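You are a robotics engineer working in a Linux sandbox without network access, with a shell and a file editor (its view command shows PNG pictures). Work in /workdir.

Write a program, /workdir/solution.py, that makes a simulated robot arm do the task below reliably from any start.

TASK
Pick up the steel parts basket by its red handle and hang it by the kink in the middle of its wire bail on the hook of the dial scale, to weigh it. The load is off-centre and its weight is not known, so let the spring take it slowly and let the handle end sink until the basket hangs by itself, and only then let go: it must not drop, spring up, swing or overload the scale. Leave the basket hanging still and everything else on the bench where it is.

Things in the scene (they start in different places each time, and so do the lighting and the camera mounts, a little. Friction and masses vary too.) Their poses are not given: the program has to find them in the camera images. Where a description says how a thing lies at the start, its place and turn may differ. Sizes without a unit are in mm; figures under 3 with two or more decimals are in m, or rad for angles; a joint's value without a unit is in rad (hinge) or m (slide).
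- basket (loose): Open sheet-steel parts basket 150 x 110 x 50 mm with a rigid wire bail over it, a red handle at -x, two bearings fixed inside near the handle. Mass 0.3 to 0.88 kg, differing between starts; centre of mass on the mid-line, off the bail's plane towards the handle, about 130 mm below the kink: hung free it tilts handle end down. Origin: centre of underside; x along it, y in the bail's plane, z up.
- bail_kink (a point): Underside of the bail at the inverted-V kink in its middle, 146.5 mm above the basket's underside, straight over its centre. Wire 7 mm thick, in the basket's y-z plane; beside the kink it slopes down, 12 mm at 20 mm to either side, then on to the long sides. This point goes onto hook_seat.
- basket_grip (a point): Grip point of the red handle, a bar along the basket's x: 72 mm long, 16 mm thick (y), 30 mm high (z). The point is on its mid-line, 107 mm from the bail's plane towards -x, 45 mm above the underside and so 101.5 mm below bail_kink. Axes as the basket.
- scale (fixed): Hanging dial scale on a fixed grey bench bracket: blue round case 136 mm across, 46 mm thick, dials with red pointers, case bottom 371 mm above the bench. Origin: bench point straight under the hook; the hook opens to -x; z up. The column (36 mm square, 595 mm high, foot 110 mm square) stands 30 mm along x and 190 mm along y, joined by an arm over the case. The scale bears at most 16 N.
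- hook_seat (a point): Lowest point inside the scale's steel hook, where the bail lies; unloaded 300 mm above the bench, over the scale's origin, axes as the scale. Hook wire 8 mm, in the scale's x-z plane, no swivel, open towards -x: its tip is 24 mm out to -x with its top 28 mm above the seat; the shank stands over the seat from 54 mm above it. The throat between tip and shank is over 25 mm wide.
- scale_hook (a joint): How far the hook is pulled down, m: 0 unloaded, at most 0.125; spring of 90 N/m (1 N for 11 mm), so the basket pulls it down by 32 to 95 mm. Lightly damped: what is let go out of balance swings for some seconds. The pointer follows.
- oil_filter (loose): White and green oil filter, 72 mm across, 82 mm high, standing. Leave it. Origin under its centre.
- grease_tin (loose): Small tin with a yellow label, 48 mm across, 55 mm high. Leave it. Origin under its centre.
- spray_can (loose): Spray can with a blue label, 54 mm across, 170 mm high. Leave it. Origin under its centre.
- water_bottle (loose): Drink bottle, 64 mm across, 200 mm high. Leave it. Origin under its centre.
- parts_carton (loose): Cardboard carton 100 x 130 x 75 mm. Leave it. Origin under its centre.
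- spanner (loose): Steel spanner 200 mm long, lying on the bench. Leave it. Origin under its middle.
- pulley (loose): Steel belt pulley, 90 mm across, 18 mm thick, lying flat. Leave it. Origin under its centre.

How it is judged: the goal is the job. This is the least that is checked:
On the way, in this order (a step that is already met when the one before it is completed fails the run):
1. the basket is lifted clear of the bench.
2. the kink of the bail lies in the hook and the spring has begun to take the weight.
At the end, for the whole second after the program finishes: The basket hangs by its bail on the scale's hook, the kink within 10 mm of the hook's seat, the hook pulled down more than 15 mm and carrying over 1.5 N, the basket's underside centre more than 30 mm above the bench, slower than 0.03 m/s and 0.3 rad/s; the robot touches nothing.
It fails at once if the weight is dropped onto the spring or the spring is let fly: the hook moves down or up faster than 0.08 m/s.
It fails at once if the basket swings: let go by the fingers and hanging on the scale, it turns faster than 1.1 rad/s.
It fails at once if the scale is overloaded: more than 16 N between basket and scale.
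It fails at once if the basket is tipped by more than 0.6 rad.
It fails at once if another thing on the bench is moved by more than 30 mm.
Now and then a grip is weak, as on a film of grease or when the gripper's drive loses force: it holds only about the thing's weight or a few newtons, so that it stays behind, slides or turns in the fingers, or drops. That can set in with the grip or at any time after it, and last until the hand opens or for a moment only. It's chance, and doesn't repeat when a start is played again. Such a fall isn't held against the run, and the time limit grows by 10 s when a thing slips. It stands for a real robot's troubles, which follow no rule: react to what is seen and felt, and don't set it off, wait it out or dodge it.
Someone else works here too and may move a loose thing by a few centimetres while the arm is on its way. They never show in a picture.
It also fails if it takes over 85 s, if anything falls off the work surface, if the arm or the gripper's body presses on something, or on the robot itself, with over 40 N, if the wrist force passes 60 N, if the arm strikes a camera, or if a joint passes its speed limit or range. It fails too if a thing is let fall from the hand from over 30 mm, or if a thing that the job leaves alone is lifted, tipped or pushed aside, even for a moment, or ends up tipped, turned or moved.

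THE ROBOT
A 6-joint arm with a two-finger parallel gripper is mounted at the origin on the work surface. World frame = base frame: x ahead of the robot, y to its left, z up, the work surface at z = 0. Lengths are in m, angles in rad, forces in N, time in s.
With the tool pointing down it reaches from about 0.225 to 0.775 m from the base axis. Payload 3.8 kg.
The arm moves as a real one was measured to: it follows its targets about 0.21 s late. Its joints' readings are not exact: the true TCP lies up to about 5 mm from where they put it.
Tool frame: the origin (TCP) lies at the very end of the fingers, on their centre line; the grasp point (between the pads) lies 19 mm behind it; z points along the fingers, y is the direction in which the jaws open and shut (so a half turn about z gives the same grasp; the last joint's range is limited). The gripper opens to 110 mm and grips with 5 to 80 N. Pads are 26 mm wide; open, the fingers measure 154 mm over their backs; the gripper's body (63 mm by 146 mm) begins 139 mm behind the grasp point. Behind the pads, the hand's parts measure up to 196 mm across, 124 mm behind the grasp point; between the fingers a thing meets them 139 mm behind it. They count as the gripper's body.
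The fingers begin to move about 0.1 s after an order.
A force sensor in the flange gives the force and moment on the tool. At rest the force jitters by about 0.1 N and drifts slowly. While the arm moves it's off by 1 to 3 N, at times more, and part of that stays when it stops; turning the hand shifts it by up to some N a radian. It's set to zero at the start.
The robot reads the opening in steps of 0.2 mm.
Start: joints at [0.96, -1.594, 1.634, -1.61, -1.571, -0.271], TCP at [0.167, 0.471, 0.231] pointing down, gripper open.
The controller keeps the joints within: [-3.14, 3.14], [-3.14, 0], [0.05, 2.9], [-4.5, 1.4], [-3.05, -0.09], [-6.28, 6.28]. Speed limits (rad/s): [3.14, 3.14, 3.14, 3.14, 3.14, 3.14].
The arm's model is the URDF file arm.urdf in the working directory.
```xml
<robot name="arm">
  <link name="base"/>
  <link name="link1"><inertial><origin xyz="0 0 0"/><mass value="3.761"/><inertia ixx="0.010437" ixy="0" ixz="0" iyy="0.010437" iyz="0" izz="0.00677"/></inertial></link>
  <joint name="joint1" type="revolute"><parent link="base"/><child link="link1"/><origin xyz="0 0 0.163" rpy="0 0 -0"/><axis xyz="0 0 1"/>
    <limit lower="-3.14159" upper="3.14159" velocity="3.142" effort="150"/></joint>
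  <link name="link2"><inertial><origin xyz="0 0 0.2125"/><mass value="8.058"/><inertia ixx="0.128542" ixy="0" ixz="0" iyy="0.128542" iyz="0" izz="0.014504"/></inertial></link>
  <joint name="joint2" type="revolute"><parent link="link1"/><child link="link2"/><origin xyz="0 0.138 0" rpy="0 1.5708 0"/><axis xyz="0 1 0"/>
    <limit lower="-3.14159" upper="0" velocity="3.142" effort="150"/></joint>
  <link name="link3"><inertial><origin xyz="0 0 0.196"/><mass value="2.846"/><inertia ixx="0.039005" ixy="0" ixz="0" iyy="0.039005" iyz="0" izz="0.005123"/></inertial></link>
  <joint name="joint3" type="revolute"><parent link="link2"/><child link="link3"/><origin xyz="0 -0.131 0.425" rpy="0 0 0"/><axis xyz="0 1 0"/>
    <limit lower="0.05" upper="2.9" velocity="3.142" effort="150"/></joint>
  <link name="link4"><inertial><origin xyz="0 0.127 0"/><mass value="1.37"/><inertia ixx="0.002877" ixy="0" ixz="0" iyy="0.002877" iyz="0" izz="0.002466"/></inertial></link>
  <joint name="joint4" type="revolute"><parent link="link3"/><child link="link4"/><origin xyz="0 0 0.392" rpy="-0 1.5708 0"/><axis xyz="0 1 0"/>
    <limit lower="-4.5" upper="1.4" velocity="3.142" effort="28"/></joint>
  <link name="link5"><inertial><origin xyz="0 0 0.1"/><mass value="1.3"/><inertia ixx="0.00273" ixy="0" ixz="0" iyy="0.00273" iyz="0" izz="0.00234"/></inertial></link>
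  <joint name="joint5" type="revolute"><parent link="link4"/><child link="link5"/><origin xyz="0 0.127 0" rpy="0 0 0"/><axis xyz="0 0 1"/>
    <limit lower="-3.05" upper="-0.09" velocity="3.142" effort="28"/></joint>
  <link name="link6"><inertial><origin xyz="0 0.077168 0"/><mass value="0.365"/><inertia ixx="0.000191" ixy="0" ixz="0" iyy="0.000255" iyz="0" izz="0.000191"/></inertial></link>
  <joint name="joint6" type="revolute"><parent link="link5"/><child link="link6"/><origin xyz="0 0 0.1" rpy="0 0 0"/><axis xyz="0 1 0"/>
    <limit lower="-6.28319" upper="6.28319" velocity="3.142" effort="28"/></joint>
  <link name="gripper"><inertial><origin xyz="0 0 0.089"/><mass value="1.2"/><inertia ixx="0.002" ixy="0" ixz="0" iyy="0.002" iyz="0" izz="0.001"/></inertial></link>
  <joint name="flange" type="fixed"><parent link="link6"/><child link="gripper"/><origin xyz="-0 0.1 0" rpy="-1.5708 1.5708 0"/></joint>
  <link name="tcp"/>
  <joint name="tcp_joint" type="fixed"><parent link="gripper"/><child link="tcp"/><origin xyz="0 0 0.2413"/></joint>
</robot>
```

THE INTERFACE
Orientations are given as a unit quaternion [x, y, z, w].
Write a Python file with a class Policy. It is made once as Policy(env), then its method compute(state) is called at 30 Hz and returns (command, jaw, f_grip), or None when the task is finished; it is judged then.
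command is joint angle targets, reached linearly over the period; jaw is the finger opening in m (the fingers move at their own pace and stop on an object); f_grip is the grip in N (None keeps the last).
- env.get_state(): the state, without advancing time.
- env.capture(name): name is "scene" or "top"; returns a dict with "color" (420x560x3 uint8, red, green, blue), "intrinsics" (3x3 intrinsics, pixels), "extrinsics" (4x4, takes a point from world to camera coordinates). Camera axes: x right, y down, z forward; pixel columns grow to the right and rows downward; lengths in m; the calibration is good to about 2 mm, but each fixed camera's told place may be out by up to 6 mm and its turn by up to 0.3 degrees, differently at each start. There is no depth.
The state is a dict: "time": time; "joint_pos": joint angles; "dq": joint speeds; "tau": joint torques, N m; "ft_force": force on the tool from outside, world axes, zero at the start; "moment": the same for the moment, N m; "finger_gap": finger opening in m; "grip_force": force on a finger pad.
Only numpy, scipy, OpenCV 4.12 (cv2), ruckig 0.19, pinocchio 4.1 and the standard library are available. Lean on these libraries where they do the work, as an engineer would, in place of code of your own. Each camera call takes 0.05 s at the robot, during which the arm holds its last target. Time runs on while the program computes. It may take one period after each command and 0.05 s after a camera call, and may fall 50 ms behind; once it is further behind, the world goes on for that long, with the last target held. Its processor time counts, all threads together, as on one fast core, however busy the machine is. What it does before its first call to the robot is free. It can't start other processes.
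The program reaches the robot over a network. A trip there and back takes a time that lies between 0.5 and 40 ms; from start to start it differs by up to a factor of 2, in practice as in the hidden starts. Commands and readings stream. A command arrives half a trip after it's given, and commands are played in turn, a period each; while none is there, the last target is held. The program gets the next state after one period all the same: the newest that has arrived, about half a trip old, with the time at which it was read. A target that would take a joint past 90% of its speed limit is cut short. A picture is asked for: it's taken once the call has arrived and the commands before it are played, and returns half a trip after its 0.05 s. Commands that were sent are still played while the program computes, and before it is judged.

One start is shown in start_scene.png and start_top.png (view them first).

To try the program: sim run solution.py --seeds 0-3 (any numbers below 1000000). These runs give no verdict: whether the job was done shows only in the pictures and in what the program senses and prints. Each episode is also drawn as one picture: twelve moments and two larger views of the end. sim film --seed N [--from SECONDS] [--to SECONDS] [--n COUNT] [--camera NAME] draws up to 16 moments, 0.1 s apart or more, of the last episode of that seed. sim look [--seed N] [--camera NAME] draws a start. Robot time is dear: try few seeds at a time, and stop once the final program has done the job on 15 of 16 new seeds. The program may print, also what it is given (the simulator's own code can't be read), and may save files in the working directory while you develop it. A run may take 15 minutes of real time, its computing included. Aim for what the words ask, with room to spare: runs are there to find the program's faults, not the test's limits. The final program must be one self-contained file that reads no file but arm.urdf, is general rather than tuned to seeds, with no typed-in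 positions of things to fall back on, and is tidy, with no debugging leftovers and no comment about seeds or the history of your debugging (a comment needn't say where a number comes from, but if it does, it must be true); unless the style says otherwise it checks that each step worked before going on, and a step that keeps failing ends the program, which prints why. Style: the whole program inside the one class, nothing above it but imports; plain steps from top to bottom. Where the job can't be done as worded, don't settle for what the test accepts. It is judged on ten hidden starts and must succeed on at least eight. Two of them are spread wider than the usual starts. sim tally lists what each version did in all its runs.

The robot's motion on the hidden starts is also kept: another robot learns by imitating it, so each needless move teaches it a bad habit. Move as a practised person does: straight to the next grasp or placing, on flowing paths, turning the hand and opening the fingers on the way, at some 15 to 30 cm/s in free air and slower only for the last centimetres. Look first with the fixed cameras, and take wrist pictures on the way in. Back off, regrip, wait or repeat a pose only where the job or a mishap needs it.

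View /workdir/start_scene.png

View /workdir/start_top.png

```bash
cd /workdir; ls -la; sim --help; sim run --help; sim look --help; sim film --help; nproc; cat arm.urdf | head -50
```

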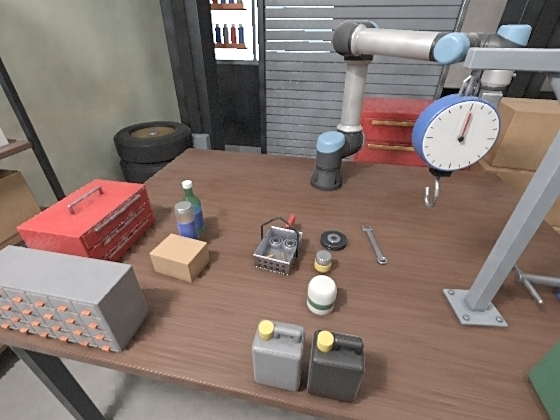

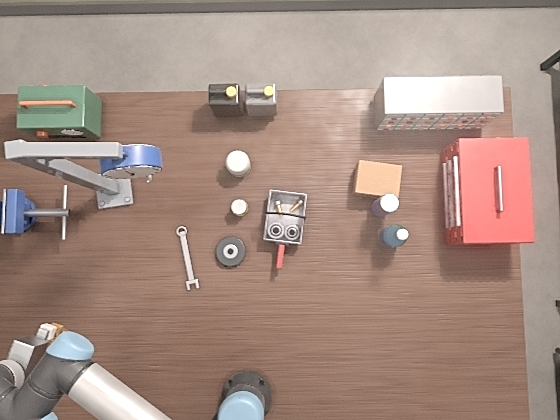

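```text
total 664
drwxr-xr-x  3 agent agent   4096 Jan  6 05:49 .
drwxr-xr-x 23 root  root    4096 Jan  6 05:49 ..
-rw-r--r--  1 agent agent   2853 Jan  1  1970 arm.urdf
drwxr-xr-x  2 agent agent   4096 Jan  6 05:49 pics
-rw-r--r--  1 agent agent 346415 Jan  1  1970 start_scene.png
-rw-r--r--  1 agent agent 313160 Jan  1  1970 start_top.png
usage: sim [-h] {run,look,film,tally} ...

positional arguments:
  {run,look,film,tally}

options:
  -h, --help            show this help message and exit
usage: sim run [-h] [--seeds SEEDS] [--film] program

positional arguments:
  program

options:
  -h, --help     show this help message and exit
  --seeds SEEDS
  --film
usage: sim look [-h] [--seed SEED] [--camera CAMERA]

options:
  -h, --help       show this help message and exit
  --seed SEED
  --camera CAMERA
usage: sim film [-h] [--seed SEED] [--from START] [--to STOP] [--n N]
                [--camera CAMERA]

options:
  -h, --help       show this help message and exit
  --seed SEED
  --from START
  --to STOP
  --n N
  --camera CAMERA
4
<robot name="arm">
  <link name="base"/>
  <link name="link1"><inertial><origin xyz="0 0 0"/><mass value="3.761"/><inertia ixx="0.010437" ixy="0" ixz="0" iyy="0.010437" iyz="0" izz="0.00677"/></inertial></link>
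  <joint name="joint1" type="revolute"><parent link="base"/><child link="link1"/><origin xyz="0 0 0.163" rpy="0 0 -0"/><axis xyz="0 0 1"/>
    <limit lower="-3.14159" upper="3.14159" velocity="3.142" effort="150"/></joint>
  <link name="link2"><inertial><origin xyz="0 0 0.2125"/><mass value="8.058"/><inertia ixx="0.128542" ixy="0" ixz="0" iyy="0.128542" iyz="0" izz="0.014504"/></inertial></link>
  <joint name="joint2" type="revolute"><parent link="link1"/><child link="link2"/><origin xyz="0 0.138 0" rpy="0 1.5708 0"/><axis xyz="0 1 0"/>
    <limit lower="-3.14159" upper="0" velocity="3.142" effort="150"/></joint>
  <link name="link3"><inertial><origin xyz="0 0 0.196"/><mass value="2.846"/><inertia ixx="0.039005" ixy="0" ixz="0" iyy="0.039005" iyz="0" izz="0.005123"/></inertial></link>
  <joint name="joint3" type="revolute"><parent link="link2"/><child link="link3"/><origin xyz="0 -0.131 0.425" rpy="0 0 0"/><axis xyz="0 1 0"/>
    <limit lower="0.05" upper="2.9" velocity="3.142" effort="150"/></joint>
  <link name="link4"><inertial><origin xyz="0 0.127 0"/><mass value="1.37"/><inertia ixx="0.002877" ixy="0" ixz="0" iyy="0.002877" iyz="0" izz="0.002466"/></inertial></link>
  <joint name="joint4" type="revolute"><parent link="link3"/><child link="link4"/><origin xyz="0 0 0.392" rpy="-0 1.5708 0"/><axis xyz="0 1 0"/>
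    <limit lower="-4.5" upper="1.4" velocity="3.142" effort="28"/></joint>
  <link name="link5"><inertial><origin xyz="0 0 0.1"/><mass value="1.3"/><inertia ixx="0.00273" ixy="0" ixz="0" iyy="0.00273" iyz="0" izz="0.00234"/></inertial></link>
  <joint name="joint5" type="revolute"><parent link="link4"/><child link="link5"/><origin xyz="0 0.127 0" rpy="0 0 0"/><axis xyz="0 0 1"/>
    <limit lower="-3.05" upper="-0.09" velocity="3.142" effort="28"/></joint>
  <link name="link6"><inertial><origin xyz="0 0.077168 0"/><mass value="0.365"/><inertia ixx="0.000191" ixy="0" ixz="0" iyy="0.000255" iyz="0" izz="0.000191"/></inertial></link>
  <joint name="joint6" type="revolute"><parent link="link5"/><child link="link6"/><origin xyz="0 0 0.1" rpy="0 0 0"/><axis xyz="0 1 0"/>
    <limit lower="-6.28319" upper="6.28319" velocity="3.142" effort="28"/></joint>
  <link name="gripper"><inertial><origin xyz="0 0 0.089"/><mass value="1.2"/><inertia ixx="0.002" ixy="0" ixz="0" iyy="0.002" iyz="0" izz="0.001"/></inertial></link>
  <joint name="flange" type="fixed"><parent link="link6"/><child link="gripper"/><origin xyz="-0 0.1 0" rpy="-1.5708 1.5708 0"/></joint>
  <link name="tcp"/>
  <joint name="tcp_joint" type="fixed"><parent link="gripper"/><child link="tcp"/><origin xyz="0 0 0.2413"/></joint>
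</robot>
```

```bash
cd /workdir; for s in 1 2 3; do sim look --seed $s; done; sim look --seed 1 --camera top; ls pics; sim tally; python3 -c "import matplotlib, PIL; print('ok')"; pip list 2>/dev/null
```

```text
picture: /workdir/pics/look_1.png
picture: /workdir/pics/look_2.png
picture: /workdir/pics/look_3.png
picture: /workdir/pics/look_4.png
look_1.png
look_2.png
look_3.png
look_4.png
no runs yet
Traceback (most recent call last):
  File "<string>", line 1, in <module>
    import matplotlib, PIL; print('ok')
    ^^^^^^^^^^^^^^^^^^^^^^
ModuleNotFoundError: No module named 'matplotlib'
```

View /workdir/pics/look_1.png

View /workdir/pics/look_2.png

View /workdir/pics/look_3.png

View /workdir/pics/look_4.png

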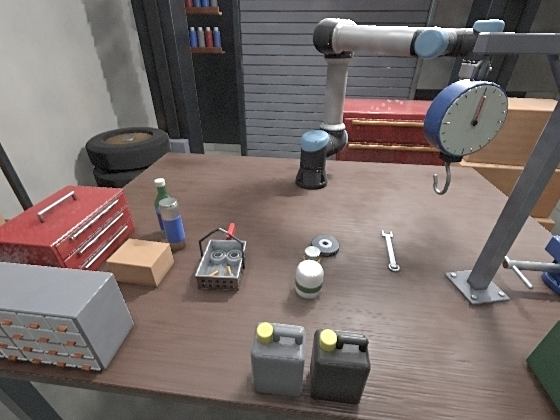

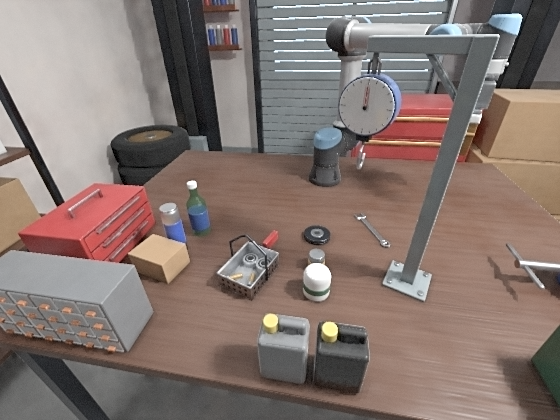

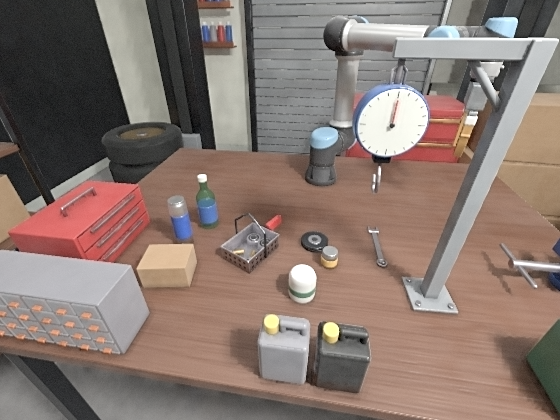

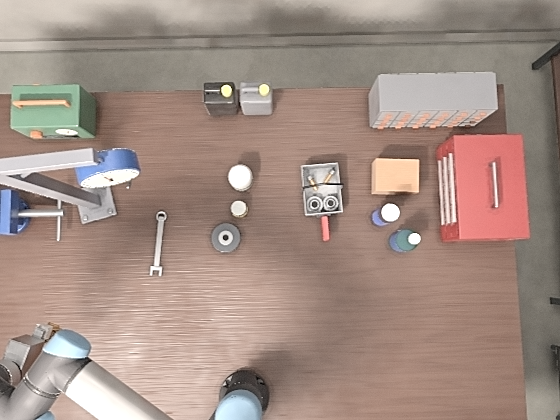

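```bash
cd /workdir; mkdir -p data; cat > cap.py <<'E'
import numpy as np, pickle, os, time
class Policy:
    def __init__(s, env):
        d={n:[env.capture(n) for _ in range(2)] for n in ("scene","top")}
        d['state']=env.get_state()
        k="%08d"%int(abs(d['top'][0]['extrinsics'][0,3])*1e8%1e8)
        pickle.dump(d,open(f"/workdir/data/c_{k}.pkl","wb")); print("KEY",k)
    def compute(s, st): return None
E
time sim run cap.py --seeds 0-11 | tee cap.log; ls data pics
```

```text
seed 0: ran (1.52 s)
  peaks (forces smoothed over 0.04 s; joint_speed as a share of its limit): {'wrist_N': 0.04, 'joint_speed': 0.0}
  printed:
    KEY 12497352
seed 1: ran (1.52 s)
  peaks (forces smoothed over 0.04 s; joint_speed as a share of its limit): {'wrist_N': 0.04, 'joint_speed': 0.0}
  printed:
    KEY 10362266
seed 2: ran (1.52 s)
  peaks (forces smoothed over 0.04 s; joint_speed as a share of its limit): {'wrist_N': 0.04, 'joint_speed': 0.0}
  printed:
    KEY 13897357
seed 3: ran (1.52 s)
  peaks (forces smoothed over 0.04 s; joint_speed as a share of its limit): {'wrist_N': 0.04, 'joint_speed': 0.0}
  printed:
    KEY 11537502
seed 4: ran (1.52 s)
  peaks (forces smoothed over 0.04 s; joint_speed as a share of its limit): {'wrist_N': 0.04, 'joint_speed': 0.0}
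  printed:
    KEY 11105878
seed 5: ran (1.52 s)
  peaks (forces smoothed over 0.04 s; joint_speed as a share of its limit): {'wrist_N': 0.04, 'joint_speed': 0.0}
  printed:
    KEY 11945306
seed 6: ran (1.52 s)
  peaks (forces smoothed over 0.04 s; joint_speed as a share of its limit): {'wrist_N': 0.04, 'joint_speed': 0.0}
  printed:
    KEY 13642985
seed 7: ran (1.52 s)
  peaks (forces smoothed over 0.04 s; joint_speed as a share of its limit): {'wrist_N': 0.04, 'joint_speed': 0.0}
  printed:
    KEY 11856512
seed 8: ran (1.52 s)
  peaks (forces smoothed over 0.04 s; joint_speed as a share of its limit): {'wrist_N': 0.04, 'joint_speed': 0.0}
  printed:
    KEY 15517367
seed 9: ran (1.52 s)
  peaks (forces smoothed over 0.04 s; joint_speed as a share of its limit): {'wrist_N': 0.04, 'joint_speed': 0.0}
  printed:
    KEY 10691855
seed 10: ran (1.52 s)
  peaks (forces smoothed over 0.04 s; joint_speed as a share of its limit): {'wrist_N': 0.04, 'joint_speed': 0.0}
  printed:
    KEY 14360475
seed 11: ran (1.52 s)
  peaks (forces smoothed over 0.04 s; joint_speed as a share of its limit): {'wrist_N': 0.04, 'joint_speed': 0.0}
  printed:
    KEY 10240074
12 run
data:
c_10240074.pkl
c_10362266.pkl
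c_10691855.pkl
c_11105878.pkl
c_11537502.pkl
c_11856512.pkl
c_11945306.pkl
c_12497352.pkl
c_13642985.pkl
c_13897357.pkl
c_14360475.pkl
c_15517367.pkl

pics:
look_1.png
look_2.png
look_3.png
look_4.png

real	0m13.958s
user	0m0.039s
sys	0m0.009s
```

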